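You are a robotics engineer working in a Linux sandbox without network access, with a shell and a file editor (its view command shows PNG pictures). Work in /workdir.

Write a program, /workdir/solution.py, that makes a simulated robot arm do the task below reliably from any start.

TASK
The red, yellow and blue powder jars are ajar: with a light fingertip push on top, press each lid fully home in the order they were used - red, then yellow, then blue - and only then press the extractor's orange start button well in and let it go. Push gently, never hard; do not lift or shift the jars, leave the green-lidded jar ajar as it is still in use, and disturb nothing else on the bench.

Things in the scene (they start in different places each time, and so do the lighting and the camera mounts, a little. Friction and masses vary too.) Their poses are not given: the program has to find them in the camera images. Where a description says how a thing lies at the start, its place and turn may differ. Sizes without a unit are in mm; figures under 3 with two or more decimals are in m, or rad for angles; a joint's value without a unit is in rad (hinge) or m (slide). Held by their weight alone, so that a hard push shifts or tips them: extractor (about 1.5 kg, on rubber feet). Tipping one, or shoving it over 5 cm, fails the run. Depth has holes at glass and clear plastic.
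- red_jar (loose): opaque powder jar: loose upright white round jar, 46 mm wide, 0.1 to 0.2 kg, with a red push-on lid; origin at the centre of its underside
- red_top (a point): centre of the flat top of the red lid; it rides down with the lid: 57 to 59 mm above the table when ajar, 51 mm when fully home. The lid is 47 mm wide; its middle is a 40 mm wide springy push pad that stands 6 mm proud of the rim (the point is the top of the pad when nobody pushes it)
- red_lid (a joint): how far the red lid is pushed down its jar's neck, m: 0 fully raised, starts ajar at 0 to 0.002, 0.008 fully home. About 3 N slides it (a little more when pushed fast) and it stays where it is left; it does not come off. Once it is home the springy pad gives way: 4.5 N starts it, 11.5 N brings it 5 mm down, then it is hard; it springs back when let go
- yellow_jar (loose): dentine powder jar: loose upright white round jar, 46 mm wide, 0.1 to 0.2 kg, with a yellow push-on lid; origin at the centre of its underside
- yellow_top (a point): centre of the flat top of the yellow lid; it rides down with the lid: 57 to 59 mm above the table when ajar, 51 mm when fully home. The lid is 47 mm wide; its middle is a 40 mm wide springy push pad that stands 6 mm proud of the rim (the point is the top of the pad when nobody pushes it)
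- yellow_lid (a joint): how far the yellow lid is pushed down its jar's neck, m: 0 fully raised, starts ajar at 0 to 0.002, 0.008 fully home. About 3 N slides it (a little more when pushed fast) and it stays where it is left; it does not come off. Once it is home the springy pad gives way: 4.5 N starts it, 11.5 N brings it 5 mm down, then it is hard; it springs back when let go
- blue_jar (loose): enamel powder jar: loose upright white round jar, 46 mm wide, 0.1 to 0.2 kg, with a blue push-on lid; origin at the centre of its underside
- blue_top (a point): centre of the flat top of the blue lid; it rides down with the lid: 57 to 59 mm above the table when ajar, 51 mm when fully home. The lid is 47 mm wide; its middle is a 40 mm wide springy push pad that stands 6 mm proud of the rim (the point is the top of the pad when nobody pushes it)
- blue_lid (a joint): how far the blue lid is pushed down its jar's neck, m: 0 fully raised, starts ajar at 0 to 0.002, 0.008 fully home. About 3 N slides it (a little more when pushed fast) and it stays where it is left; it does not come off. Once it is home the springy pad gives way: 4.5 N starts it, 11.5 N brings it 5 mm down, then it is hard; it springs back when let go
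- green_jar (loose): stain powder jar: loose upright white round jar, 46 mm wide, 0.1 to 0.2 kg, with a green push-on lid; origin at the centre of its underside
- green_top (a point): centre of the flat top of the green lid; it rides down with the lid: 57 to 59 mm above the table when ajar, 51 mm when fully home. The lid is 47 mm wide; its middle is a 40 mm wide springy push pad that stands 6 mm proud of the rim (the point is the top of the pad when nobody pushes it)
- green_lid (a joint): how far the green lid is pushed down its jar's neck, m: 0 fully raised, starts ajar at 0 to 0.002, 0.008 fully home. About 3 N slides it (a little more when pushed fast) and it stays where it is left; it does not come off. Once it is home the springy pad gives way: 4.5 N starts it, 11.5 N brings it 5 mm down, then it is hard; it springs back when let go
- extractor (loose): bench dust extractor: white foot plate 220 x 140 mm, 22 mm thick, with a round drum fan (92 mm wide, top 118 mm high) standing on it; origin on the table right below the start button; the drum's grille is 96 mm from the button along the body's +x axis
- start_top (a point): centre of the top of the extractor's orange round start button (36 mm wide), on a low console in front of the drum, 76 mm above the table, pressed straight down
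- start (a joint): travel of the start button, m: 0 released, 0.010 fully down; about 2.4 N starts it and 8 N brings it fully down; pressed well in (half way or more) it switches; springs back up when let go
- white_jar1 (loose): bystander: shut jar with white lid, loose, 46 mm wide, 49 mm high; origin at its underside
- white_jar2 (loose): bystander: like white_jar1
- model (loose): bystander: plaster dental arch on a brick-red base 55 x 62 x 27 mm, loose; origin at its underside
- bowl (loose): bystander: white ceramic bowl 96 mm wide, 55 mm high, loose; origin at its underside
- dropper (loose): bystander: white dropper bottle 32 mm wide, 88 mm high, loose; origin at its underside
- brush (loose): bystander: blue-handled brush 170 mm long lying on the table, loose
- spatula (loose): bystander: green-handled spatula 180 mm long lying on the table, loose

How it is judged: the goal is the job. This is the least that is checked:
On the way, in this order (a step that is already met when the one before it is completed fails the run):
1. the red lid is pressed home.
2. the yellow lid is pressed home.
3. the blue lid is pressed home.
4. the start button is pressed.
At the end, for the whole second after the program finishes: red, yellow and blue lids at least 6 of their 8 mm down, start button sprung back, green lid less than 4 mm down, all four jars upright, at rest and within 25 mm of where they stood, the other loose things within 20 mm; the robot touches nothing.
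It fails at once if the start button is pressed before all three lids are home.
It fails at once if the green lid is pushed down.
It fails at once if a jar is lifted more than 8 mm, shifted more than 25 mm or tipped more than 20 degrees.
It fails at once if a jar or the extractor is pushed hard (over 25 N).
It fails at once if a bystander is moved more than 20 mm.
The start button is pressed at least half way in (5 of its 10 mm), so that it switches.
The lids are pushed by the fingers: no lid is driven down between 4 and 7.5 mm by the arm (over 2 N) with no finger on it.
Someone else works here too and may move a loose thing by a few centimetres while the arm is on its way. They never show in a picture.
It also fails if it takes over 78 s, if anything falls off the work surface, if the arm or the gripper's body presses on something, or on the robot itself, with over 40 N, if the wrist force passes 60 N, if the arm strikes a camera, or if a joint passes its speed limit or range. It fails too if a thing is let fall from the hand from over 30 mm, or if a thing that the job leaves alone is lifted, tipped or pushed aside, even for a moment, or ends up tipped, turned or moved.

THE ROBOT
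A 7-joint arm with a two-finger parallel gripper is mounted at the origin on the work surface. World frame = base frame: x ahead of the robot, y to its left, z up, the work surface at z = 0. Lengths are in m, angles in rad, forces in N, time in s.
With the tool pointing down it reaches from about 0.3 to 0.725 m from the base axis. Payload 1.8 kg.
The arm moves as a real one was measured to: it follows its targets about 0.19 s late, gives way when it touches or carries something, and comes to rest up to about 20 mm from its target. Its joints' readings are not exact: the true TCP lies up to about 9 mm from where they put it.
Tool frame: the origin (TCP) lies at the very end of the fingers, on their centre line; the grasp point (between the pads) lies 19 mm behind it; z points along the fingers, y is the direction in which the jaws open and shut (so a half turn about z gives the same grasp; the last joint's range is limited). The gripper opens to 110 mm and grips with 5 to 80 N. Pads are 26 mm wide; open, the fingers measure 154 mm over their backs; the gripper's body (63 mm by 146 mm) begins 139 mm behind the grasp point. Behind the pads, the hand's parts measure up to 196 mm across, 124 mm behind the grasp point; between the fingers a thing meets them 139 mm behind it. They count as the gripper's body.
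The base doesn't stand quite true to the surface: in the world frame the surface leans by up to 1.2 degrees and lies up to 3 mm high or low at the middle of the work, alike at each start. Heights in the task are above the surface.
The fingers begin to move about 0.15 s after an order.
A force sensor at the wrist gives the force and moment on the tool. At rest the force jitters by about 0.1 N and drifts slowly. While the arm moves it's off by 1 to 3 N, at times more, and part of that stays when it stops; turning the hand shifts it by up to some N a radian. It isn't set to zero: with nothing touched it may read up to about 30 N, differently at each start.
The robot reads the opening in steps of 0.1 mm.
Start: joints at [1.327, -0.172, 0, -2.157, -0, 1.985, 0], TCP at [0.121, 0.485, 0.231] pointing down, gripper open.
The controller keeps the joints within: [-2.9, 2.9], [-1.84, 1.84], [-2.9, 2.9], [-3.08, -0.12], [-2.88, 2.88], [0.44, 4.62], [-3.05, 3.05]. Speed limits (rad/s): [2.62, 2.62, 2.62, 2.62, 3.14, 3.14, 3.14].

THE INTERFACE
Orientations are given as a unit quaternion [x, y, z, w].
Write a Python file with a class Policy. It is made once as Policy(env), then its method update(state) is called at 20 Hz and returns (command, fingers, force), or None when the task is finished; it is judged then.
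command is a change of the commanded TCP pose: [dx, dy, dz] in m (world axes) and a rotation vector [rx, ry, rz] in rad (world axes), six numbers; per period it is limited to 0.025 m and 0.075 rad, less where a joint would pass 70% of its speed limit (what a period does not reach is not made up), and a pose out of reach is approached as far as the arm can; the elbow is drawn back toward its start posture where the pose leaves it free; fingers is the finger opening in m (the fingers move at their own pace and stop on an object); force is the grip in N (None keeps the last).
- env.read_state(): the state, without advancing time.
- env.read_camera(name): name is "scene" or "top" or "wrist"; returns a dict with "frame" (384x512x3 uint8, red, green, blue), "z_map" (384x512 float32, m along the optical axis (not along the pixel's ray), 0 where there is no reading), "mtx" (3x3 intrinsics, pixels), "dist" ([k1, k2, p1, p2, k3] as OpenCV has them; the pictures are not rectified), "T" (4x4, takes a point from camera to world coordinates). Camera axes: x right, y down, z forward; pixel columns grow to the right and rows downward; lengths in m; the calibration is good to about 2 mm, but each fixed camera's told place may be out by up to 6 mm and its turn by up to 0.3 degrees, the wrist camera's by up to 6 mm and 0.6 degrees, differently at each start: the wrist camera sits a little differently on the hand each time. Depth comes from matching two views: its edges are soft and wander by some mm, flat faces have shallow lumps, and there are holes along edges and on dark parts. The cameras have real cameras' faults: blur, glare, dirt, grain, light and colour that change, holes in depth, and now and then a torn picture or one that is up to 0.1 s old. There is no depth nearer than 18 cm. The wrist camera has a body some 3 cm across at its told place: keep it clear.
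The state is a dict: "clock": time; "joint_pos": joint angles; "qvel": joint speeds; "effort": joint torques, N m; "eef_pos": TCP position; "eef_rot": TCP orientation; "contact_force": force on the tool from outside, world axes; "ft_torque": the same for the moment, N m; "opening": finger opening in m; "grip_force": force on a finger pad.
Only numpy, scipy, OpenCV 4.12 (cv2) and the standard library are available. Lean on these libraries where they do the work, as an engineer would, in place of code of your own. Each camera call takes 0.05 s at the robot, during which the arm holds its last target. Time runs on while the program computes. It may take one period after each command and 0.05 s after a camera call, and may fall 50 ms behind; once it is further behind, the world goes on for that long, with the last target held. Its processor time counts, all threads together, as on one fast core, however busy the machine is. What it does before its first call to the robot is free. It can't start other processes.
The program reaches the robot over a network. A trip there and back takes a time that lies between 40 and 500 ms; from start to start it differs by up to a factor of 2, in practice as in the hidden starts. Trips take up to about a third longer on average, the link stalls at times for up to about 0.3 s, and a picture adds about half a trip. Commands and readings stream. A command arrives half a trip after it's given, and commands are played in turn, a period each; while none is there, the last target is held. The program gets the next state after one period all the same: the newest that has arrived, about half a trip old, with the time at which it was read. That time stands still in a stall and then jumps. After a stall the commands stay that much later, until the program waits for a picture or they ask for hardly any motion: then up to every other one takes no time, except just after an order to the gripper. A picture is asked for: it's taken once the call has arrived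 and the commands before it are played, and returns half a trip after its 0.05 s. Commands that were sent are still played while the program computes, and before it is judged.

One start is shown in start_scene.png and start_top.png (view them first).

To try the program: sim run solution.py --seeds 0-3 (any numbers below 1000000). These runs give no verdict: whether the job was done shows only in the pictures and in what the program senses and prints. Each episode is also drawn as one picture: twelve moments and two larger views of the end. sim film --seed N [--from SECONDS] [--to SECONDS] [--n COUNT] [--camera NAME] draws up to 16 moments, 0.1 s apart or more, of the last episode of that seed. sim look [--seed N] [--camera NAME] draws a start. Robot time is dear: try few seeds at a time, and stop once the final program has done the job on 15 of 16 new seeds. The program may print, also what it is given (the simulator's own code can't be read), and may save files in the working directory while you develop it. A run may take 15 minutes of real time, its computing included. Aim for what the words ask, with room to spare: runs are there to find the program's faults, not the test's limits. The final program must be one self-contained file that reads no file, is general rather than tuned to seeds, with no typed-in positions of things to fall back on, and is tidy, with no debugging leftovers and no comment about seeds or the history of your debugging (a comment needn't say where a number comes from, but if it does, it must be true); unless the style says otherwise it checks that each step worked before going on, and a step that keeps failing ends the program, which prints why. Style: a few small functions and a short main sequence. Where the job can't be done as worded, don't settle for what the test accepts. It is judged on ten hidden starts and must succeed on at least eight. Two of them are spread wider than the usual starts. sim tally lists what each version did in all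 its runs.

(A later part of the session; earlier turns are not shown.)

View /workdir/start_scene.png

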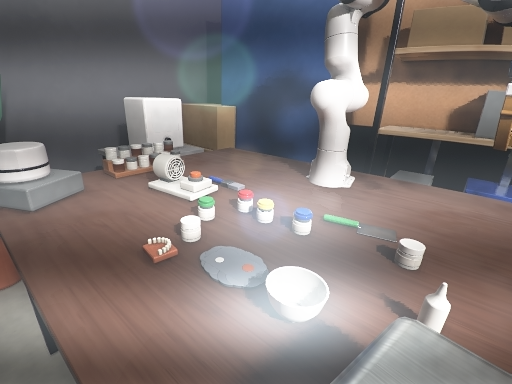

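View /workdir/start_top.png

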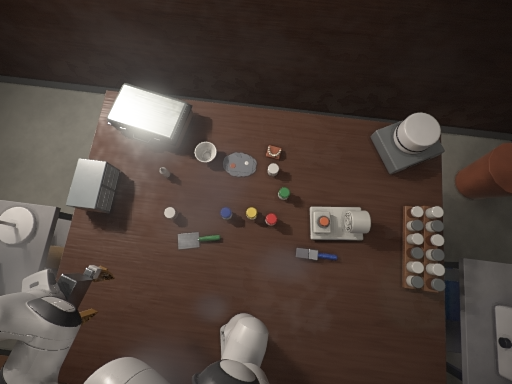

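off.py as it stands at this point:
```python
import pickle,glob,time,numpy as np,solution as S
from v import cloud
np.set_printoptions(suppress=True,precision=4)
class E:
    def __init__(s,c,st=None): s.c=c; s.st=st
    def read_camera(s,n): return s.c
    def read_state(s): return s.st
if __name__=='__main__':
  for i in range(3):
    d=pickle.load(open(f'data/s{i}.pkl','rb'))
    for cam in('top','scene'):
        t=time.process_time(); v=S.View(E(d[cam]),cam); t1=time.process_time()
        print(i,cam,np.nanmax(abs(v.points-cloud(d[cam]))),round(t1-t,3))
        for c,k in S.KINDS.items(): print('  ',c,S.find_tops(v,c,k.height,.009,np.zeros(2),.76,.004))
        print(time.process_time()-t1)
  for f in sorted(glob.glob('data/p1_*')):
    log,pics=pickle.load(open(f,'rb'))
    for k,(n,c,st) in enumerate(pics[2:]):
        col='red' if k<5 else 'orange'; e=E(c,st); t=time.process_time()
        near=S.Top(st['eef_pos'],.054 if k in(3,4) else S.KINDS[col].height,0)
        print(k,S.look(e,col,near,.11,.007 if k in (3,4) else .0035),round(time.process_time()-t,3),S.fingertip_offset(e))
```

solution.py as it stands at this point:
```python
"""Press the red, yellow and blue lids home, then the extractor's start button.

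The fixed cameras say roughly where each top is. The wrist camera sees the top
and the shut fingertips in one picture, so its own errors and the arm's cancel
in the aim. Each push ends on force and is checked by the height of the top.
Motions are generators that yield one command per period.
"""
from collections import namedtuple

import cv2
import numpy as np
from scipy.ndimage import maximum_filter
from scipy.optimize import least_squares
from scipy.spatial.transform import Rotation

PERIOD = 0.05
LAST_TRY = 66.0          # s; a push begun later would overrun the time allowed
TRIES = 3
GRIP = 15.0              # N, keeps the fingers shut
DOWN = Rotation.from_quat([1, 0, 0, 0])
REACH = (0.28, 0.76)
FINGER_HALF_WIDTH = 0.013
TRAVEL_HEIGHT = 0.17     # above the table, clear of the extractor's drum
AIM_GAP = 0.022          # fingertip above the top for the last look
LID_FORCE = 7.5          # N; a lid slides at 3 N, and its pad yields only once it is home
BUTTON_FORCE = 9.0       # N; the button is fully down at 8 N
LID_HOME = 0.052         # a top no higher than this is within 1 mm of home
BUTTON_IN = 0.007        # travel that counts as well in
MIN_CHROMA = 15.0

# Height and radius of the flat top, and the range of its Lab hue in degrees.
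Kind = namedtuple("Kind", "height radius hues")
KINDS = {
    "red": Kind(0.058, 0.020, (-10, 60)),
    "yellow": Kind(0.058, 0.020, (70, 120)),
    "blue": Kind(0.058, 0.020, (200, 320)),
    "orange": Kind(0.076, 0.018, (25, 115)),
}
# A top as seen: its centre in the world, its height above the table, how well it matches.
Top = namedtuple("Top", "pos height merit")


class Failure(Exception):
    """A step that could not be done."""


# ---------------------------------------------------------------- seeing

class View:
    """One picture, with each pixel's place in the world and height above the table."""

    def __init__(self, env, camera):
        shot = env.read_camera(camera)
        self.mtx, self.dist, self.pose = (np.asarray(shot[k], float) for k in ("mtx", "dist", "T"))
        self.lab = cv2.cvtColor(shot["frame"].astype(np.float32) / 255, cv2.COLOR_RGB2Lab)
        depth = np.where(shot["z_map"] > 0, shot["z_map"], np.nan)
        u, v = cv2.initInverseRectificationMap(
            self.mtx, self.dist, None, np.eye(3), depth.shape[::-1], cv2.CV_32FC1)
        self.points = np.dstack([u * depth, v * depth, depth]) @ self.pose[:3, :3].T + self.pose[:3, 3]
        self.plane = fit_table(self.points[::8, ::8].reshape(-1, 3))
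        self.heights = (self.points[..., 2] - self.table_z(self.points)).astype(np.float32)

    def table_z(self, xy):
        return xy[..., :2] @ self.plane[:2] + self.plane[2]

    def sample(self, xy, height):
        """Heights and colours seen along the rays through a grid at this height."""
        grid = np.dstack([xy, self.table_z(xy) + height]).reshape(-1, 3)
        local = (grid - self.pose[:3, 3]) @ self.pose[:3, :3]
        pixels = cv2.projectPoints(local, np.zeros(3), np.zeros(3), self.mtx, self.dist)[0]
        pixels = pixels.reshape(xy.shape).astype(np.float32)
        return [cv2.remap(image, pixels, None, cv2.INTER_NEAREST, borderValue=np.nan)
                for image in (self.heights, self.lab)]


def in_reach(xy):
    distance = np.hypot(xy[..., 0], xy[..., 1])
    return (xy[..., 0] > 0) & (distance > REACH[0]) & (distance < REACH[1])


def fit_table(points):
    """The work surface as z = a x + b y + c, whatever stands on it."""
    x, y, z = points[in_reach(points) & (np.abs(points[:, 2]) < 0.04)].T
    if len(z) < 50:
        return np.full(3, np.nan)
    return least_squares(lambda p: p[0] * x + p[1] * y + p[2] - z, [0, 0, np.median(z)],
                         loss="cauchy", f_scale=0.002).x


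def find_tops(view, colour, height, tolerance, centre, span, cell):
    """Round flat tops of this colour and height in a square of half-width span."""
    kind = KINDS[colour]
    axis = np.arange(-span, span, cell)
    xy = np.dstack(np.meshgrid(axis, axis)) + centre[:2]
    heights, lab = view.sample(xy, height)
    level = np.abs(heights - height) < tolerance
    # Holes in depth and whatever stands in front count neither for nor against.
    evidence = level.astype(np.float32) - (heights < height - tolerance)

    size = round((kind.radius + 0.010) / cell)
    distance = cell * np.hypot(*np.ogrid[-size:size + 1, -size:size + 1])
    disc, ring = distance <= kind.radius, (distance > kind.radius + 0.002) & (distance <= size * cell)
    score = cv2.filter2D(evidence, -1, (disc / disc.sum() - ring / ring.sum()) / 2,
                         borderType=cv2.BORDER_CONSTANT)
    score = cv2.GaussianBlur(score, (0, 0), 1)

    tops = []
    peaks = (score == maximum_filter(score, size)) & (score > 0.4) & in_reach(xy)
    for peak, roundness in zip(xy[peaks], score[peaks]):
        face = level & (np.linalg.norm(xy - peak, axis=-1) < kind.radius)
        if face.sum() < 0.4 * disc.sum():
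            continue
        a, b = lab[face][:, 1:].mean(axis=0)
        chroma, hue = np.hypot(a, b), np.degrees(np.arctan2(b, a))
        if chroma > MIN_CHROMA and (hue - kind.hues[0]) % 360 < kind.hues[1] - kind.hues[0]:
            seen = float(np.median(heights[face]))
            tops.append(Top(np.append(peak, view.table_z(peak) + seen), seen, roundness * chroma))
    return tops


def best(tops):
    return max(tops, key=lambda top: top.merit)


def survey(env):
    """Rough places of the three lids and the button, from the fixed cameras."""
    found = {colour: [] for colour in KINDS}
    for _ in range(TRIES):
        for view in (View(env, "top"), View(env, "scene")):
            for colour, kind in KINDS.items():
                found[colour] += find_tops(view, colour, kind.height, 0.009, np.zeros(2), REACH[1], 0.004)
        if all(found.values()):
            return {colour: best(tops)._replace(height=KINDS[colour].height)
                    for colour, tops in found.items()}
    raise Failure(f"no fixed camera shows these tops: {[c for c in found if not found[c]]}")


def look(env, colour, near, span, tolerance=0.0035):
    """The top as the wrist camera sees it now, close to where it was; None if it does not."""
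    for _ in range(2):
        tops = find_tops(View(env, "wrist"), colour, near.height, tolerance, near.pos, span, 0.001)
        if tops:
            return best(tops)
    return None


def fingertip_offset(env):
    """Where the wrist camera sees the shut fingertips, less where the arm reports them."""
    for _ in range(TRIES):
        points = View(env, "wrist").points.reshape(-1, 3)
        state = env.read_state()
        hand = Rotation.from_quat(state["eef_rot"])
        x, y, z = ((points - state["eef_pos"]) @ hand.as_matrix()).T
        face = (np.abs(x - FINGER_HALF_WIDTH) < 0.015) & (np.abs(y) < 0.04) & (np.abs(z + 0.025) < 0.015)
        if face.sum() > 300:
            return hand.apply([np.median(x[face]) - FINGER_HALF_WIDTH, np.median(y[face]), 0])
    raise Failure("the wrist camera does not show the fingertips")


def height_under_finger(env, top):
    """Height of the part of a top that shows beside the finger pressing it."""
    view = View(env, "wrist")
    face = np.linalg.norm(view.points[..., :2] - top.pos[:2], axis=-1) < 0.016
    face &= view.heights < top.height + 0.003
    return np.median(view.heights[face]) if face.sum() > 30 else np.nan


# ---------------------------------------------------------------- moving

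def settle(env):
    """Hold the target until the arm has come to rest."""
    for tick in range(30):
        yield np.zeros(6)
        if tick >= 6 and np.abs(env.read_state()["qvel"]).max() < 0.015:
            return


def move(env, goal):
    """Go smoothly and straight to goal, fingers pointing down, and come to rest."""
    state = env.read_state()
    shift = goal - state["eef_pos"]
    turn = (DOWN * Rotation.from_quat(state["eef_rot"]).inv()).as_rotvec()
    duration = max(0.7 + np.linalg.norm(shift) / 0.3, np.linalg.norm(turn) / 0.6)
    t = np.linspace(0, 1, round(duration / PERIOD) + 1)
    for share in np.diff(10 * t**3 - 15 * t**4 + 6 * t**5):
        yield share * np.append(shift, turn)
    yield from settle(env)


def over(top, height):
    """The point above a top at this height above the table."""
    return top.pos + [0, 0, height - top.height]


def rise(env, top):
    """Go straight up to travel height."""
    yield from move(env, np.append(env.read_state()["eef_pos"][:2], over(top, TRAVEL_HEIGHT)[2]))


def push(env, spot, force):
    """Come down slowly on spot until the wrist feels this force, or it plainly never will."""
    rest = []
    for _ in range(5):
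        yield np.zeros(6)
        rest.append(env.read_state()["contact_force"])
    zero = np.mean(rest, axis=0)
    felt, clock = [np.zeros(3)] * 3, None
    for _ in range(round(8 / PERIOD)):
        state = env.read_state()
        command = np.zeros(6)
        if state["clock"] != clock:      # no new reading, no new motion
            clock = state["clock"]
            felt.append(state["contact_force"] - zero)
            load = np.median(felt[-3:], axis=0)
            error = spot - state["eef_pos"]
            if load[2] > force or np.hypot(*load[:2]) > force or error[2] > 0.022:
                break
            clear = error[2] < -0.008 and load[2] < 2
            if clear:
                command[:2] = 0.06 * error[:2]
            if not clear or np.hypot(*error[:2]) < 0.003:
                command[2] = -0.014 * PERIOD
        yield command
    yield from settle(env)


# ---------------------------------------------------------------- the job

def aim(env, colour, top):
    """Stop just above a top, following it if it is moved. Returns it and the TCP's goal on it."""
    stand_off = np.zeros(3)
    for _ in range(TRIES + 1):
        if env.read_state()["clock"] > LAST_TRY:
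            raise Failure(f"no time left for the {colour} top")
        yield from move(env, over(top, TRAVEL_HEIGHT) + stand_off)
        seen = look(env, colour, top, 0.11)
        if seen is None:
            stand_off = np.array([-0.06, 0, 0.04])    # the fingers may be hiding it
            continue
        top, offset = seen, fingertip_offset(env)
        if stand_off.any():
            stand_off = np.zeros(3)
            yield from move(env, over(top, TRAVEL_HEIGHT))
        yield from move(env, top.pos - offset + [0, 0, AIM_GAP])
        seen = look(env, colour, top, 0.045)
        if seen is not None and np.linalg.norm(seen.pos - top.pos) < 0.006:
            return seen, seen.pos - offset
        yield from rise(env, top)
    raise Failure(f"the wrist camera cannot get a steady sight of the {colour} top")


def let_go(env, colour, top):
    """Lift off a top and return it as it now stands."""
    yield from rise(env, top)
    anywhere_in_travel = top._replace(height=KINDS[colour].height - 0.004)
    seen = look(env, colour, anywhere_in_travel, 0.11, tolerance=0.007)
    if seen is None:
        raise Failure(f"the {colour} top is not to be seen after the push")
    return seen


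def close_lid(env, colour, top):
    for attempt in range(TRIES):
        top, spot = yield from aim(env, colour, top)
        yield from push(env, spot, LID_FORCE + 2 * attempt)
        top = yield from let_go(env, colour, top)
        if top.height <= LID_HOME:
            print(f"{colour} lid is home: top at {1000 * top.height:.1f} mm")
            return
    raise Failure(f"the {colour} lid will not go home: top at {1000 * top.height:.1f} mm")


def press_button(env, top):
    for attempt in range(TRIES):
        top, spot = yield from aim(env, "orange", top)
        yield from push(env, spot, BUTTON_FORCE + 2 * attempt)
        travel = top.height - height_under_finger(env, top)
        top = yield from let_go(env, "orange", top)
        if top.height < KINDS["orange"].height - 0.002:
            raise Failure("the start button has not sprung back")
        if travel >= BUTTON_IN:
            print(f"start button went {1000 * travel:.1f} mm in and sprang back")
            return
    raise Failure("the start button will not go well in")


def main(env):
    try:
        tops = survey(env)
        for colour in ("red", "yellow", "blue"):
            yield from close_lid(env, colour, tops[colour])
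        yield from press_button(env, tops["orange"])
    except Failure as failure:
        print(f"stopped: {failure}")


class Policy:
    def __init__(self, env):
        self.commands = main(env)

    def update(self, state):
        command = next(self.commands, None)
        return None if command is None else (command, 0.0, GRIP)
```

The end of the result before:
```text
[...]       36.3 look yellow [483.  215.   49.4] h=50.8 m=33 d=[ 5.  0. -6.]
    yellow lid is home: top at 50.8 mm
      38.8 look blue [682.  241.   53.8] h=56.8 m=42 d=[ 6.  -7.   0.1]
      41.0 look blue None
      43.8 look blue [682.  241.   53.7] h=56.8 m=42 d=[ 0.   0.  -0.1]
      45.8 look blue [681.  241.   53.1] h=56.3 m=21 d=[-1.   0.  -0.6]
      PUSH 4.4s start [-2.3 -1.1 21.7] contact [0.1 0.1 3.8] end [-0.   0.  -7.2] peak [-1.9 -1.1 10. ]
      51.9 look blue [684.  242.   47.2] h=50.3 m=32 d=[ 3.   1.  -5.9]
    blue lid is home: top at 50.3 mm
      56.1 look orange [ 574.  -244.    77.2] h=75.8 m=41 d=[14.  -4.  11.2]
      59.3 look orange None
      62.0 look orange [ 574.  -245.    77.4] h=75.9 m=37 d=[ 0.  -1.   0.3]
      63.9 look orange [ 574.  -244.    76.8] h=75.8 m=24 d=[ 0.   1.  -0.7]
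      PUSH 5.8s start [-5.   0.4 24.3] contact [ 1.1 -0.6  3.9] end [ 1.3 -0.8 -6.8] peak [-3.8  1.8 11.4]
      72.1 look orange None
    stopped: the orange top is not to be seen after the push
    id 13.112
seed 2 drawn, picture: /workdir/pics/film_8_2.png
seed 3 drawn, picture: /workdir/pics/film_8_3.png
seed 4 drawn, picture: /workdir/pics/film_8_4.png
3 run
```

```bash
cd /workdir; cat > v5.py <<'E'
from off import *
import cv2,sys
def tile(c,v):
    im=cv2.applyColorMap(np.clip(np.nan_to_num((v.heights-.04)/.045*255),0,255).astype(np.uint8),cv2.COLORMAP_JET); im[c['z_map']==0]=0
    return cv2.resize(np.vstack([im[135:255,170:300],c['frame'][135:255,170:300,::-1]]),None,fx=2,fy=2,interpolation=0)
def sheet(tiles,fn='a.png',n=8):
    while len(tiles)%n: tiles.append(np.zeros_like(tiles[0]))
    cv2.imwrite(fn,np.vstack([np.hstack(tiles[i:i+n]) for i in range(0,len(tiles),n)]))
if __name__=='__main__':
  T=[]
  for n,ts in (('0.433',[(52,53.6)]),('5.281',[(8,9),(62,64)]),('13.112',[(8.5,9.5),(40,41.2),(58.5,59.5),(69,73)])):
    log,pics=pickle.load(open(f'data/r_{n}.pkl','rb'))
    for nm,c,st in pics:
        if any(a<st['clock']<b for a,b in ts):
            v=S.View(E(c),nm); t=tile(c,v); cv2.putText(t,f"{n} {st['clock']:.1f}",(3,15),0,.5,(255,255,255)); T.append(t); print(n,st['clock'],st['eef_pos'],v.plane)
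  sheet(T,n=7)
  log,pics=pickle.load(open('data/r_0.433.pkl','rb')); cmd=log[0][0]['eef_pos'].copy()
  for i,(st,r) in enumerate(log[:330]):
    cmd+=r[0][:3]
    if i%3==0 and i>50: print(i,round(st['clock'],2),(cmd*1e3).round(1),(st['eef_pos']*1e3).round(1),abs(st['qvel']).max().round(3),(st['contact_force']-log[0][0]['contact_force']).round(1))
E
python3 v5.py
```

View /workdir/a.png

```text
0.433 53.025 [ 0.567  -0.2483  0.0701] [-0.0032 -0.0248 -0.0021]
5.281 8.5667 [ 0.4434 -0.0365  0.086 ] [-0.0042 -0.0091  0.0079]
5.281 8.8417 [ 0.4434 -0.0366  0.0861] [-0.0043 -0.0094  0.0078]
5.281 63.45 [ 0.4913 -0.3764  0.0724] [-0.0096 -0.0181  0.0069]
13.112 9.0583 [ 0.4024 -0.1904  0.0824] [-0.0058 -0.018   0.0013]
13.112 9.3 [ 0.4024 -0.1905  0.0825] [-0.0059 -0.0177  0.0013]
13.112 40.7417 [0.6777 0.2381 0.0744] [ 0.0067 -0.0058 -0.0065]
13.112 40.9667 [0.6777 0.2381 0.0744] [ 0.0059 -0.0056 -0.0061]
13.112 59.05 [ 0.5727 -0.2418  0.1014] [-0.0063 -0.0189  0.0002]
13.112 59.3083 [ 0.5726 -0.2418  0.1014] [-0.0063 -0.019   0.0002]
13.112 69.9667 [ 0.5739 -0.2441  0.07  ] [-0.007  -0.018   0.0003]
13.112 71.7833 [ 0.5855 -0.2487  0.1486] [-0.0061 -0.0196  0.0002]
13.112 72.025 [ 0.5855 -0.2487  0.1485] [-0.0067 -0.0193  0.0006]
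51 3.49 [593.2  58.5 160.3] [555.8  78.4 164.2] 0.436 [-1.6 -0.7  0.1]
54 3.64 [595.8  56.2 159.9] [575.1  62.7 160.1] 0.3 [-1.  -2.7  0.9]
57 3.78 [596.   56.  159.9] [586.8  54.1 157.7] 0.197 [-1.8 -0.3  0.5]
60 3.94 [596.   56.  159.9] [593.1  51.3 156.5] 0.153 [-0.3 -0.4  0.2]
63 4.09 [596.   56.  159.9] [594.8  52.4 156.6] 0.144 [-0.9 -1.1  0.1]
66 4.25 [596.   56.  159.9] [595.3  54.1 156.6] 0.134 [-1.3 -0.6  0. ]
69 4.39 [596.   56.  159.9] [595.5  55.  156.4] 0.125 [-1.4 -0.9  0.1]
72 4.54 [596.   56.  159.9] [595.6  55.7 156.1] 0.12 [-1.3 -1.   0.2]
75 4.68 [596.   56.  159.9] [595.7  56.4 155.9] 0.113 [-1.2 -1.   0.4]
78 4.84 [596.   56.  159.9] [595.8  57.2 155.7] 0.106 [-0.9 -0.3 -0. ]
81 5.0 [596.   56.  159.9] [595.9  58.  155.5] 0.099 [-1.3 -0.8 -0.5]
84 5.14 [596.   56.  159.9] [595.9  58.6 155.4] 0.096 [-1.3 -1.   0.2]
87 5.29 [596.   56.  159.8] [596.   59.2 155.3] 0.089 [-1.3 -0.7 -0.1]
90 5.8 [595.9  54.7 154.9] [596.2  59.3 155.1] 0.003 [-1.3 -0.9  0.2]
93 5.95 [595.6  51.  139.9] [596.2  59.4 155. ] 0.049 [-1.6 -0.6  0.1]
96 6.1 [595.2  45.6 118.5] [595.9  58.8 154. ] 0.078 [-1.5 -0.3  0.5]
99 6.25 [594.9  40.6  98.5] [593.   55.4 145.7] 0.114 [-1.6 -1.6  1.2]
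102 6.41 [594.7  37.6  86.9] [591.3  49.4 125.4] 0.287 [-1.8 -1.2 -0.1]
105 6.56 [594.6  37.1  84.6] [590.3  43.6 102.2] 0.253 [ 0.4 -1.3 -1.4]
108 6.69 [594.6  37.1  84.6] [589.6  40.3  87.4] 0.13 [-1.1 -0.7 -2.2]
111 6.86 [594.6  37.1  84.6] [589.8  39.3  81.6] 0.058 [-0.9 -0.7 -0.2]
114 7.0 [594.6  37.1  84.6] [590.4  39.6  81.5] 0.055 [-0.9 -0.6 -0.1]
117 7.15 [594.6  37.1  84.6] [590.5  39.8  81.4] 0.051 [-1.2 -0.6  0.4]
120 7.31 [594.6  37.1  84.6] [590.5  39.7  81.2] 0.048 [-1.3 -0.6  0.4]
123 7.46 [594.6  37.1  84.6] [590.5  39.7  81.1] 0.045 [-1.3 -0.5  0.2]
126 7.61 [594.6  37.1  84.6] [590.5  39.6  81. ] 0.044 [-1.1 -0.5  0.5]
129 7.76 [594.6  37.1  84.6] [590.5  39.6  80.8] 0.04 [-1.6 -0.8 -0.1]
132 7.91 [594.6  37.1  84.6] [590.5  39.6  80.7] 0.038 [-1.5 -0.6  0. ]
135 8.05 [594.6  37.1  84.6] [590.5  39.6  80.7] 0.036 [-1.3 -0.7  0.2]
138 8.38 [594.6  37.1  84.6] [590.5  39.6  80.5] 0.018 [-1.5 -0.6  0. ]
141 8.52 [594.9  37.2  84.6] [590.5  39.5  80.5] 0.017 [-1.2 -0.9  0.1]
144 8.68 [595.6  37.5  84.6] [590.5  39.6  80.4] 0.026 [-1.1 -0.6  0.2]
147 8.82 [596.4  37.8  84.6] [590.5  39.7  80.4] 0.027 [-1.1 -1.  -0. ]
150 8.98 [597.2  38.1  84.6] [590.6  39.9  80.3] 0.027 [-1.2 -0.8  0.1]
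153 9.12 [597.9  38.3  84.6] [590.6  40.2  80.3] 0.026 [-1. -1. -0.]
156 9.28 [598.7  38.5  84.6] [590.7  40.5  80.3] 0.026 [-0.9 -0.9 -0.3]
159 9.43 [599.4  38.6  84.6] [591.1  40.8  80.6] 0.023 [-1.3 -0.7  0.3]
162 9.58 [599.9  38.7  84.6] [591.8  41.   81.1] 0.022 [-1.1 -1.  -0.1]
165 9.62 [600.1  38.7  83.9] [591.9  41.   81.3] 0.021 [-1.4 -0.9 -0.1]
168 9.87 [600.5  38.7  81.8] [592.8  41.2  81.9] 0.014 [-1.4 -0.6 -0. ]
171 10.03 [600.9  38.8  79.7] [592.8  41.2  82. ] 0.017 [-1.4 -0.5  0.1]
174 10.18 [601.2  38.8  77.6] [592.8  41.2  81.9] 0.018 [-1.5 -1.   0. ]
177 10.33 [601.6  38.8  75.5] [592.7  41.2  81.4] 0.017 [-1.2 -0.8 -0.1]
180 10.48 [601.9  38.8  73.4] [593.   41.2  79.7] 0.028 [-1.6 -0.8 -0.2]
183 10.63 [602.2  38.9  71.3] [593.3  41.2  77.3] 0.031 [-1.3 -0.8 -0.8]
186 10.78 [602.4  38.9  69.2] [593.7  41.2  74.9] 0.03 [-1.2 -0.7  0.2]
189 10.93 [602.6  38.9  67.1] [594.   41.2  72.9] 0.026 [-1.1 -1.1  0.5]
192 11.08 [602.7  39.   65. ] [594.4  41.2  70.8] 0.026 [-1.3 -0.9  0.4]
195 11.22 [602.7  39.   62.9] [594.7  41.2  68.9] 0.026 [-1.  -0.9  0.4]
198 11.37 [602.7  39.   60.8] [595.   41.2  67. ] 0.026 [-1.3 -1.2  0.1]
201 11.53 [602.7  39.   58.7] [595.3  41.3  64.9] 0.027 [-1.2 -0.8 -0.3]
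204 11.68 [602.7  39.   56.6] [595.6  41.3  62.9] 0.026 [-1.6 -1.  -0.2]
207 11.82 [602.7  39.   54.5] [595.9  41.3  60.9] 0.026 [-1.2 -1.1  0.4]
210 11.98 [602.7  39.   52.4] [596.1  41.3  59.6] 0.007 [-1.8 -0.7  3. ]
213 12.12 [602.7  39.   50.3] [596.2  41.3  59.6] 0.008 [-1.8 -0.9  2.8]
216 12.28 [602.7  39.   48.2] [596.3  41.3  59.3] 0.01 [-2.1 -1.   3.3]
219 12.43 [602.7  39.   46.1] [596.4  41.3  58.2] 0.021 [-2.2 -0.4  3.4]
222 12.57 [602.7  39.   44. ] [596.4  41.3  56.3] 0.027 [-2.  -0.8  3.1]
225 12.73 [602.7  39.   41.9] [596.5  41.3  54. ] 0.028 [-2.  -1.   3.4]
228 12.88 [602.7  39.   39.8] [596.9  41.3  52. ] 0.022 [-2.7 -0.4  4.9]
231 13.03 [602.7  39.   37.7] [597.   41.3  51.7] 0.005 [-2.8 -0.9  5.2]
234 13.18 [602.7  39.   35.6] [597.   41.3  51.3] 0.015 [-3.1 -1.   5.9]
237 13.33 [602.7  39.   33.5] [596.9  41.3  50.4] 0.013 [-3.4 -0.8  6.8]
240 13.48 [602.7  39.   31.4] [596.9  41.3  49.8] 0.013 [-3.6 -1.   7.8]
243 13.63 [602.7  39.   31.4] [596.9  41.3  49.1] 0.014 [-3.5 -1.   8.6]
246 13.78 [602.7  39.   31.4] [596.9  41.3  48.5] 0.012 [-3.5 -0.6  9.3]
249 13.93 [602.7  39.   32.2] [596.9  41.3  48.3] 0.003 [-3.5 -0.6  9.3]
252 14.07 [602.7  39.   41.2] [596.9  41.3  48.3] 0.003 [-3.7 -0.9  9.5]
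255 14.22 [602.7  39.   62.5] [596.9  41.3  48.3] 0.003 [-3.7 -1.   9.5]
258 14.38 [602.7  39.   92. ] [597.7  41.4  49.7] 0.046 [-2.9 -1.1  6.3]
261 14.53 [602.7  39.  121.5] [602.   41.8  57.4] 0.096 [-2.3 -1.1 -2.3]
264 14.68 [602.7  39.  142.9] [606.6  42.3  74.7] 0.293 [-1.  -0.4 -0.6]
267 14.82 [602.7  39.  151.9] [608.8  42.7 102.7] 0.376 [-1.5 -0.3 -0.3]
270 14.97 [602.7  39.  152.7] [609.1  43.  132.2] 0.268 [-3.  -1.6  1.2]
273 15.13 [602.7  39.  152.7] [607.7  43.  148.9] 0.09 [-1.4 -0.6  1.9]
276 15.27 [602.7  39.  152.7] [606.9  42.9 150.8] 0.019 [-1.6 -0.7 -0.5]
279 15.61 [600.3  39.3 153. ] [606.3  42.9 150.6] 0.001 [-1.3 -0.5  0.2]
282 15.76 [587.2  40.6 154.8] [606.2  42.9 150.6] 0.002 [-1.1 -0.4  0.2]
285 15.92 [561.   43.3 158.4] [605.5  43.2 150.1] 0.026 [-1.   0.2  0.5]
288 16.06 [525.8  46.9 163.1] [599.5  44.3 148. ] 0.222 [ 0.1 -0.3 -0.1]
291 16.22 [489.2  50.7 168.1] [579.3  46.9 148.3] 0.515 [-0.5 -1.  -0.4]
294 16.36 [459.3  53.8 172.2] [550.9  50.6 153.6] 0.685 [ 0.7 -1.2  1. ]
297 16.51 [441.7  55.6 174.6] [514.6  54.4 161.8] 0.728 [-0.7 -2.2  0.9]
300 16.66 [436.5  56.2 175.3] [480.1  57.2 168.9] 0.626 [-1.6 -0.7 -0.8]
303 16.79 [436.4  56.2 175.3] [457.9  58.3 172.6] 0.42 [-2.8 -1.2  0. ]
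306 16.96 [436.4  56.2 175.3] [444.3  58.  174. ] 0.132 [-1.6 -0.2  0.1]
309 17.11 [436.4  56.2 175.3] [441.1  57.6 173.2] 0.016 [-1.  -0.2 -0.4]
312 17.85 [436.5  56.1 172.9] [440.5  57.5 172.6] 0.001 [-1.1 -0.8 -0.2]
315 17.99 [437.3  55.8 160.5] [440.5  57.5 172.6] 0.003 [-1.4 -0.7  0. ]
318 18.15 [438.5  55.3 138.3] [439.1  57.3 171.3] 0.048 [-0.6 -0.7 -0.1]
321 18.29 [440.   54.7 113.3] [435.6  56.8 164.9] 0.224 [-1.  -0.1  1.3]
324 18.45 [441.1  54.3  93.8] [435.5  56.7 146.1] 0.467 [-0.7  0.8  0.7]
327 18.59 [441.6  54.1  85.2] [435.7  56.6 121.8] 0.491 [-1.6 -0.6 -1.3]
```

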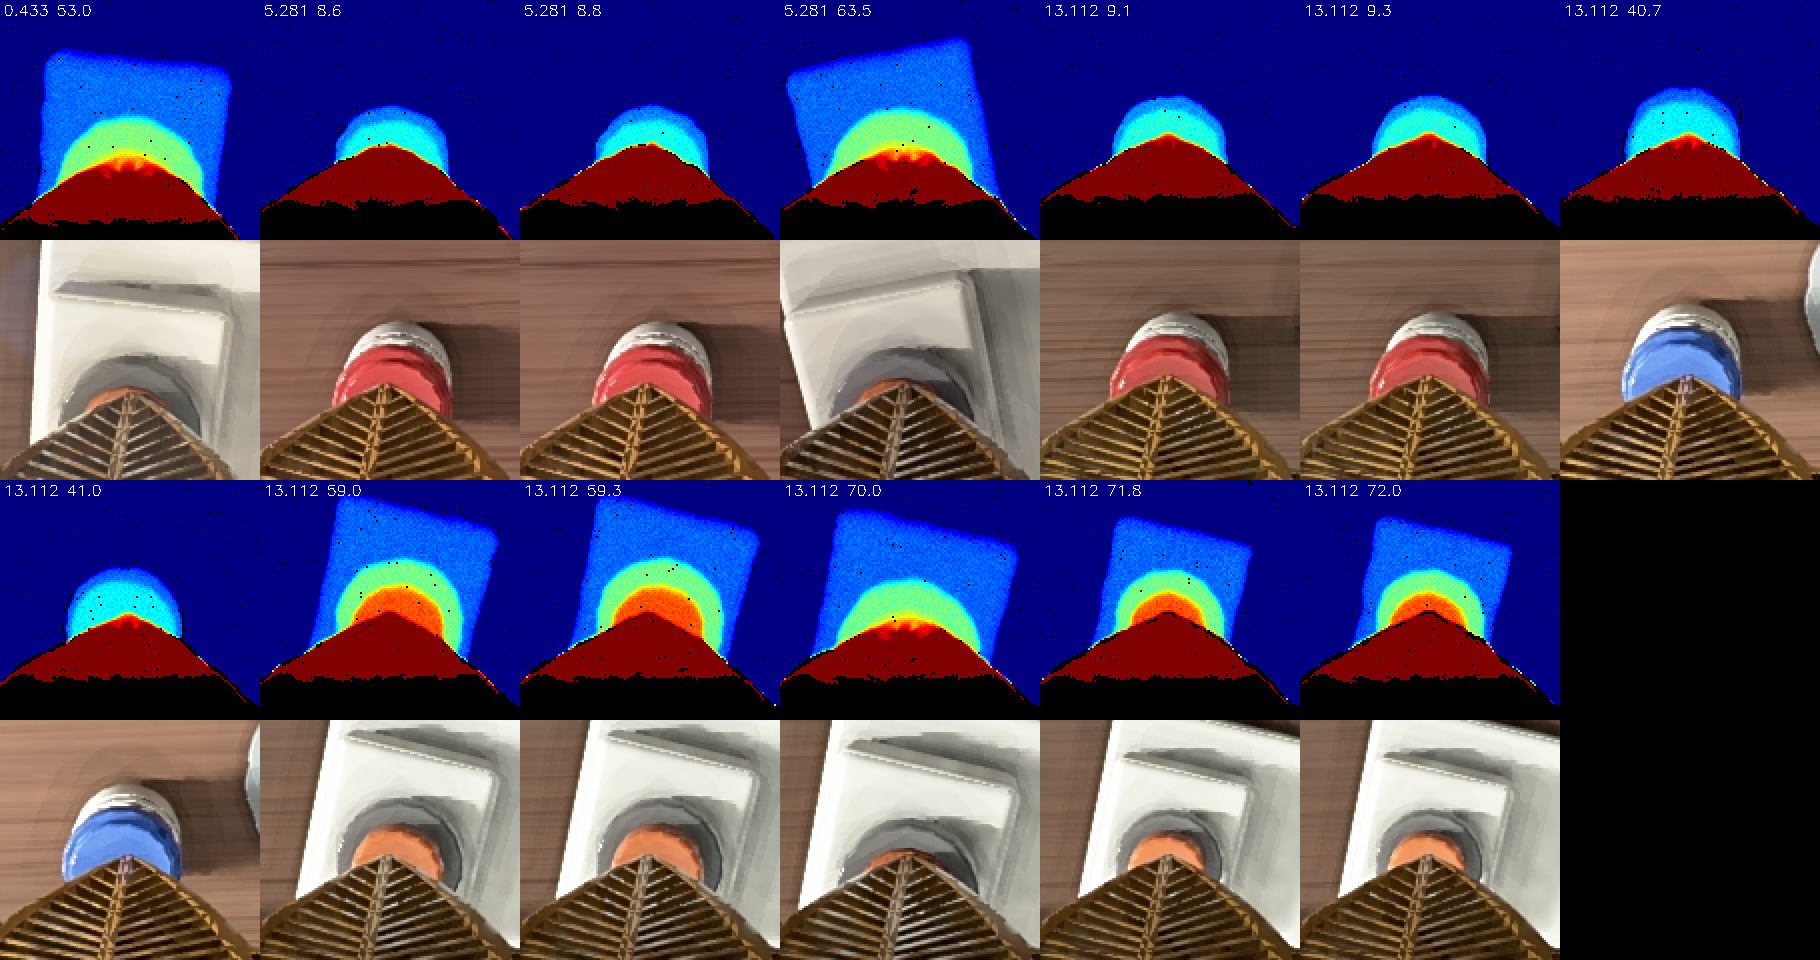

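```bash
cd /workdir; python3 - <<'E'
s=open('solution.py').read()
s=s.replace("LAST_TRY = 66.0          # s; a push begun later","LAST_TRY = 66.0          # s; an approach begun later")
s=s.replace("AIM_GAP = 0.022 ","AIM_GAP = 0.030 ")
s=s.replace("def find_tops(view, colour, height, tolerance, centre, span, cell):\n    \"\"\"Round flat tops of this colour and height in a square of half-width span.\"\"\"",
 "def find_tops(view, colour, height, tolerance, centre, span, cell, visible=0.4):\n    \"\"\"Round flat tops of this colour and height, in a square of half-width span,\n    of which at least the share `visible` shows.\"\"\"")
s=s.replace("(score > 0.4)","(score > visible)").replace("face.sum() < 0.4 * disc","face.sum() < visible * disc")
a=s.index('def look('); b=s.index('def fingertip_offset')
s=s[:a]+'''def look(env, colour, near, span, tolerance=0.0035, visible=0.4):
    """The top as the wrist camera sees it now, close to where it was; None if it does not."""
    for _ in range(2):
        view = View(env, "wrist")
        tops = find_tops(view, colour, near.height, tolerance, near.pos, span, 0.001, visible)
        if tops:
            return best(tops)
    return None


'''+s[b:]
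a=s.index('def height_under_finger'); b=s.index('# ---------------------------------------------------------------- moving')
s=s[:a]+s[b:]
a=s.index('def settle'); b=s.index('def move')
s=s[:a]+'''def settle(env):
    """Hold the target until the TCP has come to rest."""
    states = []
    for _ in range(30):
        yield np.zeros(6)
        states.append(env.read_state())
        if len(states) >= 7:
            then, now = states[-3], states[-1]
            if np.linalg.norm(now["eef_pos"] - then["eef_pos"]) < 0.008 * (now["clock"] - then["clock"]):
                return


'''+s[b:]
a=s.index('def over('); b=s.index('def main(')
s=s[:a]+'''def push(env, spot, force):
    """Come down slowly on spot until the wrist feels this force, or plainly never will.
    Returns how far the fingertip sank after it touched."""
    rest = []
    for _ in range(5):
        yield np.zeros(6)
        rest.append(env.read_state()["contact_force"])
    zero = np.mean(rest, axis=0)
    felt, clock, touch_z = [np.zeros(3)] * 3, None, spot[2]
    for _ in range(round(8 / PERIOD)):
        state = env.read_state()
        command = np.zeros(6)
        if state["clock"] != clock:      # no new reading, no new motion
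            clock = state["clock"]
            felt.append(state["contact_force"] - zero)
            load = np.median(felt[-3:], axis=0)
            error = spot - state["eef_pos"]
            if load[2] > force or np.hypot(*load[:2]) > force or error[2] > OVERRUN:
                break
            if load[2] < TOUCH_FORCE:
                touch_z = state["eef_pos"][2]
            gap = -error[2]
            if gap > 0.008:              # steer only while clear of the top
                command[:2] = 0.06 * error[:2]
            if not 0.008 < gap < 0.016 or np.hypot(*error[:2]) < 0.004:
                command[2] = -PUSH_SPEED * PERIOD
        yield command
    yield from settle(env)
    return touch_z - env.read_state()["eef_pos"][2]


# ---------------------------------------------------------------- the job

def sight(env, colour, top, tolerance=0.0035):
    """Go to travel height over a top and find it, standing further off if the fingers hide it."""
    for stand_off in ([-0.015, 0, 0], [-0.07, 0, 0.04]):
        yield from move(env, top.pos + [0, 0, TRAVEL_HEIGHT - top.height] + stand_off)
        seen = look(env, colour, top, 0.11, tolerance)
        if seen is not None:
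            return seen
    raise Failure(f"the wrist camera does not show the {colour} top")


def aim(env, colour, top):
    """Stop just above a top, following it if it is moved. Returns it and the TCP's goal on it."""
    for _ in range(TRIES):
        if env.read_state()["clock"] > LAST_TRY:
            raise Failure(f"no time left for the {colour} top")
        top = yield from sight(env, colour, top)
        offset = fingertip_offset(env)
        yield from move(env, top.pos - offset + [0, 0, AIM_GAP])
        seen = look(env, colour, top, 0.045, visible=0.25)
        if seen is not None and np.linalg.norm(seen.pos - top.pos) < 0.006:
            return seen, seen.pos - offset
    raise Failure(f"the {colour} top does not stay in place")


def press(env, colour, top, force):
    """Push a top once and let go. Returns it as it then stands, and how far it sank."""
    top, spot = yield from aim(env, colour, top)
    sunk = yield from push(env, spot, force)
    top = yield from sight(env, colour, top._replace(height=KINDS[colour].height - 0.004), 0.007)
    return top, sunk


def close_lid(env, colour, top):
    for attempt in range(TRIES):
        top, _ = yield from press(env, colour, top, LID_FORCE + 2 * attempt)
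        if top.height <= LID_HOME:
            print(f"{colour} lid is home: top at {1000 * top.height:.1f} mm")
            return
    raise Failure(f"the {colour} lid will not go home: top at {1000 * top.height:.1f} mm")


def press_button(env, top):
    for attempt in range(TRIES):
        top, sunk = yield from press(env, "orange", top, BUTTON_FORCE + 2 * attempt)
        if top.height < KINDS["orange"].height - 0.002:
            raise Failure("the start button has not sprung back")
        if sunk >= BUTTON_IN:
            print(f"start button went {1000 * sunk:.1f} mm in and sprang back")
            return
    raise Failure("the start button will not go well in")


'''+s[b:]
s=s.replace("TRAVEL_HEIGHT = 0.17 ","TRAVEL_HEIGHT = 0.18 ")
s=s.replace("LID_FORCE = 7.5 ","""PUSH_SPEED = 0.016       # m/s
OVERRUN = 0.022          # this far below a top with no force felt, the finger has missed it
TOUCH_FORCE = 2.0        # N
LID_FORCE = 7.5 """)
s=s.replace("BUTTON_FORCE = 9.0 ","BUTTON_FORCE = 8.5 ")
open('solution.py','w').write(s)
m=open('mk.sh').read()
m=m.replace("def look(env,colour,near,span,**k):\n    r=_look(env,colour,near,span,**k)","def look(env,colour,near,span,*a,**k):\n    r=_look(env,colour,near,span,*a,**k)")
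m=m.replace("    for c in _push(env,spot,force):\n        yield c\n","    g=_push(env,spot,force)\n    while True:\n        try: c=next(g)\n        except StopIteration as e: ret=e.value; break\n        yield c\n")
m=m.replace("'peak',pk)","'peak',pk,f'sunk {ret*1e3:.1f}'); return ret")
open('mk.sh','w').write(m)
E
cat > v6.py <<'E'
from off import *
for n in ('0.433',):
    log,pics=pickle.load(open(f'data/r_{n}.pkl','rb'))
    for nm,c,st in pics[2:14]:
        v=S.View(E(c),nm); o=[]
        for col in('red','yellow'):
            for h in(.058,.051):
                o+=[(col,h,(t.pos*1e3).round(1).tolist()) for t in S.find_tops(v,col,h,.003,st['eef_pos'],.2,.001)]
        print(st['clock'],o)
E
python3 v6.py; sh mk.sh; sim run dbg.py --seeds 4-6
```

```text
5.4833 [('red', 0.058, [590.1, 39.4, 57.7])]
5.65 [('red', 0.058, [590.2, 39.3, 57.7])]
8.275 [('red', 0.058, [589.5, 39.6, 57.8])]
15.5167 [('red', 0.051, [594.3, 38.9, 50.4])]
17.475 [('red', 0.051, [593.5, 41.5, 52.3]), ('yellow', 0.058, [440.5, 53.5, 59.8])]
17.6917 [('red', 0.051, [593.5, 41.5, 52.3]), ('yellow', 0.058, [440.5, 53.5, 59.8])]
19.3667 [('yellow', 0.058, [440.8, 55.5, 59.9])]
26.3667 [('red', 0.051, [593.7, 41.7, 52.1]), ('yellow', 0.051, [444.7, 53.7, 52.1])]
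29.975 []
30.1917 []
32.6 []
39.8417 []
seed 4: ran (47.28 s, 0.84 s of it while the program computed)
  peaks (forces smoothed over 0.04 s; joint_speed as a share of its limit): {'wrist_N': 13.18, 'joint_speed': 0.43}
  printed:
    survey {'red': ([388.0, -184.0, 49.0], 36), 'yellow': ([464.0, 212.0, 46.0], 39), 'blue': ([676.0, 248.0, 54.0], 28), 'orange': ([560.0, -240.0, 66.0], 28)}
      5.1 look red [ 401.  -189.    61.4] h=58.3 m=49 d=[13. -5. 12.]
      6.9 look red [ 403.  -190.    60.5] h=58.2 m=25 d=[ 2.  -1.  -0.8]
      PUSH 4.1s start [-1.8  0.7 29.9] contact [ 0.5 -0.2  3.8] end [ 0.7 -0.3 -8.6] peak [-3.2  1.  10.2] sunk 12.4
      12.8 look red [ 405.  -192.    53.7] h=50.6 m=46 d=[ 2.  -2.  -6.8]
    red lid is home: top at 50.6 mm
      15.5 look yellow [478.  215.   56.4] h=57.4 m=48 d=[14.  3. 10.]
      17.7 look yellow [478.  215.   55.5] h=57.4 m=32 d=[ 0.   0.  -0.9]
      PUSH 4.2s start [-6.3 -2.7 31.5] contact [0.9 0.4 3.6] end [ 1.8  0.7 -7.6] peak [-3.7 -1.2 10.5] sunk 11.1
      23.6 look yellow [483.  216.   49.6] h=50.7 m=47 d=[ 5.   1.  -5.9]
    yellow lid is home: top at 50.7 mm
      25.9 look blue [681. 242.  54.] h=56.9 m=43 d=[ 5.  -6.   0.3]
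      27.8 look blue [680.  241.   53.2] h=56.6 m=26 d=[-1.  -1.  -0.8]
      PUSH 4.3s start [-5.  -2.4 31.2] contact [0.5 0.1 3.6] end [ 0.6  0.1 -7.2] peak [-2.8 -1.3  9.7] sunk 11.0
      34.2 look blue [685.  242.   47.3] h=50.3 m=41 d=[ 5.   1.  -5.9]
    blue lid is home: top at 50.3 mm
      37.3 look orange [ 573.  -244.    77.4] h=75.9 m=43 d=[13.  -4.  11.4]
      39.5 look orange [ 574.  -244.    77.1] h=75.8 m=25 d=[ 1.   0.  -0.3]
      PUSH 4.6s start [-3.7  1.9 32.7] contact [1.4 0.2 3.4] end [ 1.6  0.  -7.2] peak [-4.   1.4 12.5] sunk 10.8
      45.9 look orange [ 574.  -245.    77.5] h=75.9 m=35 d=[ 0.  -1.   0.4]
    start button went 10.8 mm in and sprang back
    id 13.112
seed 5: ran (44.88 s, 0.79 s of it while the program computed)
  peaks (forces smoothed over 0.04 s; joint_speed as a share of its limit): {'wrist_N': 13.81, 'joint_speed': 0.2}
  printed:
    survey {'red': ([604.0, 180.0, 52.0], 47), 'yellow': ([580.0, -24.0, 55.0], 36), 'blue': ([532.0, -108.0, 55.0], 40), 'orange': ([540.0, -328.0, 75.0], 24)}
      4.5 look red [605.  173.   54.8] h=57.5 m=59 d=[ 1.  -7.   2.6]
      6.3 look red [605.  174.   54.4] h=57.5 m=35 d=[ 0.   1.  -0.3]
      PUSH 4.5s start [-5.4 -3.  30.2] contact [-0.6 -0.3  3.6] end [-0.2 -0.2 -7.6] peak [-3.4 -0.5 10.8] sunk 11.2
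      12.7 look red [609.  173.   48.2] h=50.8 m=50 d=[ 4.  -1.  -6.2]
    red lid is home: top at 50.8 mm
      14.7 look yellow [581.  -41.   57.9] h=58.8 m=53 d=[  1. -17.   3.]
      16.8 look yellow [580.  -39.   57.7] h=58.8 m=40 d=[-1.   2.  -0.2]
      PUSH 4.5s start [-12.1  -4.5  32.3] contact [0.6 0.1 3.3] end [ 1.   0.1 -9. ] peak [-3.4 -0.  10. ] sunk 12.3
      23.0 look yellow [584.  -41.   50.1] h=50.9 m=46 d=[ 4.  -2.  -7.6]
    yellow lid is home: top at 50.9 mm
      24.7 look blue [ 547.  -115.    58.1] h=58.0 m=46 d=[15.  -7.   3.4]
      26.6 look blue [ 547.  -114.    57.8] h=58.0 m=34 d=[ 0.   1.  -0.3]
      PUSH 4.3s start [-13.    1.1  30.9] contact [ 1.  -0.3  3.2] end [ 1.5 -0.5 -8. ] peak [-3.9  0.8 10.2] sunk 11.2
      32.6 look blue [ 551.  -117.    51.2] h=51.0 m=40 d=[ 4.  -3.  -6.6]
    blue lid is home: top at 51.0 mm
      34.8 look orange [ 540.  -351.    79.2] h=76.4 m=45 d=[  0.  -23.    3.7]
      36.9 look orange [ 540.  -351.    78.7] h=76.4 m=26 d=[ 0.   0.  -0.4]
      PUSH 4.8s start [-5.6  3.8 31.3] contact [ 2.  -0.7  3.4] end [ 2.2 -0.9 -7.3] peak [-3.2  2.1 12.5] sunk 10.7
      43.4 look orange [ 541. -352.   79.] h=76.4 m=30 d=[ 1.  -1.   0.3]
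    start button went 10.7 mm in and sprang back
    id 2.603
seed 6: ran (49.74 s, 0.87 s of it while the program computed)
  peaks (forces smoothed over 0.04 s; joint_speed as a share of its limit): {'wrist_N': 13.66, 'joint_speed': 0.33}
  printed:
    survey {'red': ([568.0, 128.0, 54.0], 41), 'yellow': ([520.0, -4.0, 58.0], 37), 'blue': ([640.0, 336.0, 52.0], 33), 'orange': ([516.0, -280.0, 77.0], 23)}
      4.5 look red [580.  129.   62.3] h=57.0 m=47 d=[12.  1.  8.]
      6.6 look red [580.  127.   62.1] h=57.0 m=32 d=[ 0.  -2.  -0.2]
      PUSH 4.7s start [-2.2  2.8 30.1] contact [ 1.6  0.9 -3.8] end [  1.7   0.9 -14.2] peak [-2.3 -0.8  9.7] sunk 10.4
      13.1 look red [582. 127.  56.] h=50.7 m=49 d=[ 2.   0.  -6.1]
    red lid is home: top at 50.7 mm
      15.3 look yellow [529.   -7.   64.8] h=58.1 m=47 d=[ 9.  -3.   7.1]
      17.3 look yellow [529.   -7.   64.6] h=58.1 m=36 d=[ 0.   0.  -0.2]
      PUSH 4.9s start [-11.8  -4.1  31. ] contact [ 2.  -0.2 -4.3] end [  2.5  -0.2 -15.4] peak [-3.6 -0.1  9.7] sunk 11.1
      23.9 look yellow [533.   -8.   57.6] h=50.8 m=47 d=[ 4. -1. -7.]
    yellow lid is home: top at 50.8 mm
      26.7 look blue [639.  334.   60.7] h=57.0 m=39 d=[-1.  -2.   8.3]
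      28.5 look blue [638.  333.   60.6] h=57.0 m=31 d=[-1.  -1.  -0.1]
      PUSH 4.7s start [-4.8 -2.2 30.7] contact [ 1.3  0.8 -3.7] end [  1.5   1.  -14.6] peak [-3.  -1.8  9.6] sunk 10.9
      35.3 look blue [641. 334.  54.] h=50.1 m=41 d=[ 3.   1.  -6.7]
    blue lid is home: top at 50.1 mm
      39.3 look orange [ 524.  -287.    85.6] h=76.3 m=32 d=[ 8.  -7.   8.8]
      41.3 look orange [ 525.  -287.    85.5] h=76.3 m=23 d=[ 1.   0.  -0.2]
      PUSH 5.1s start [-4.   1.4 30.3] contact [ 3.  -0.2 -4.3] end [  3.1  -0.3 -14.7] peak [-3.6  1.7 12.8] sunk 10.4
      48.4 look orange [ 524.  -288.    85.7] h=76.3 m=32 d=[-1.  -1.   0.2]
    start button went 10.4 mm in and sprang back
    id 5.893
seed 4 drawn, picture: /workdir/pics/film_11_4.png
seed 5 drawn, picture: /workdir/pics/film_11_5.png
seed 6 drawn, picture: /workdir/pics/film_11_6.png
3 run
```

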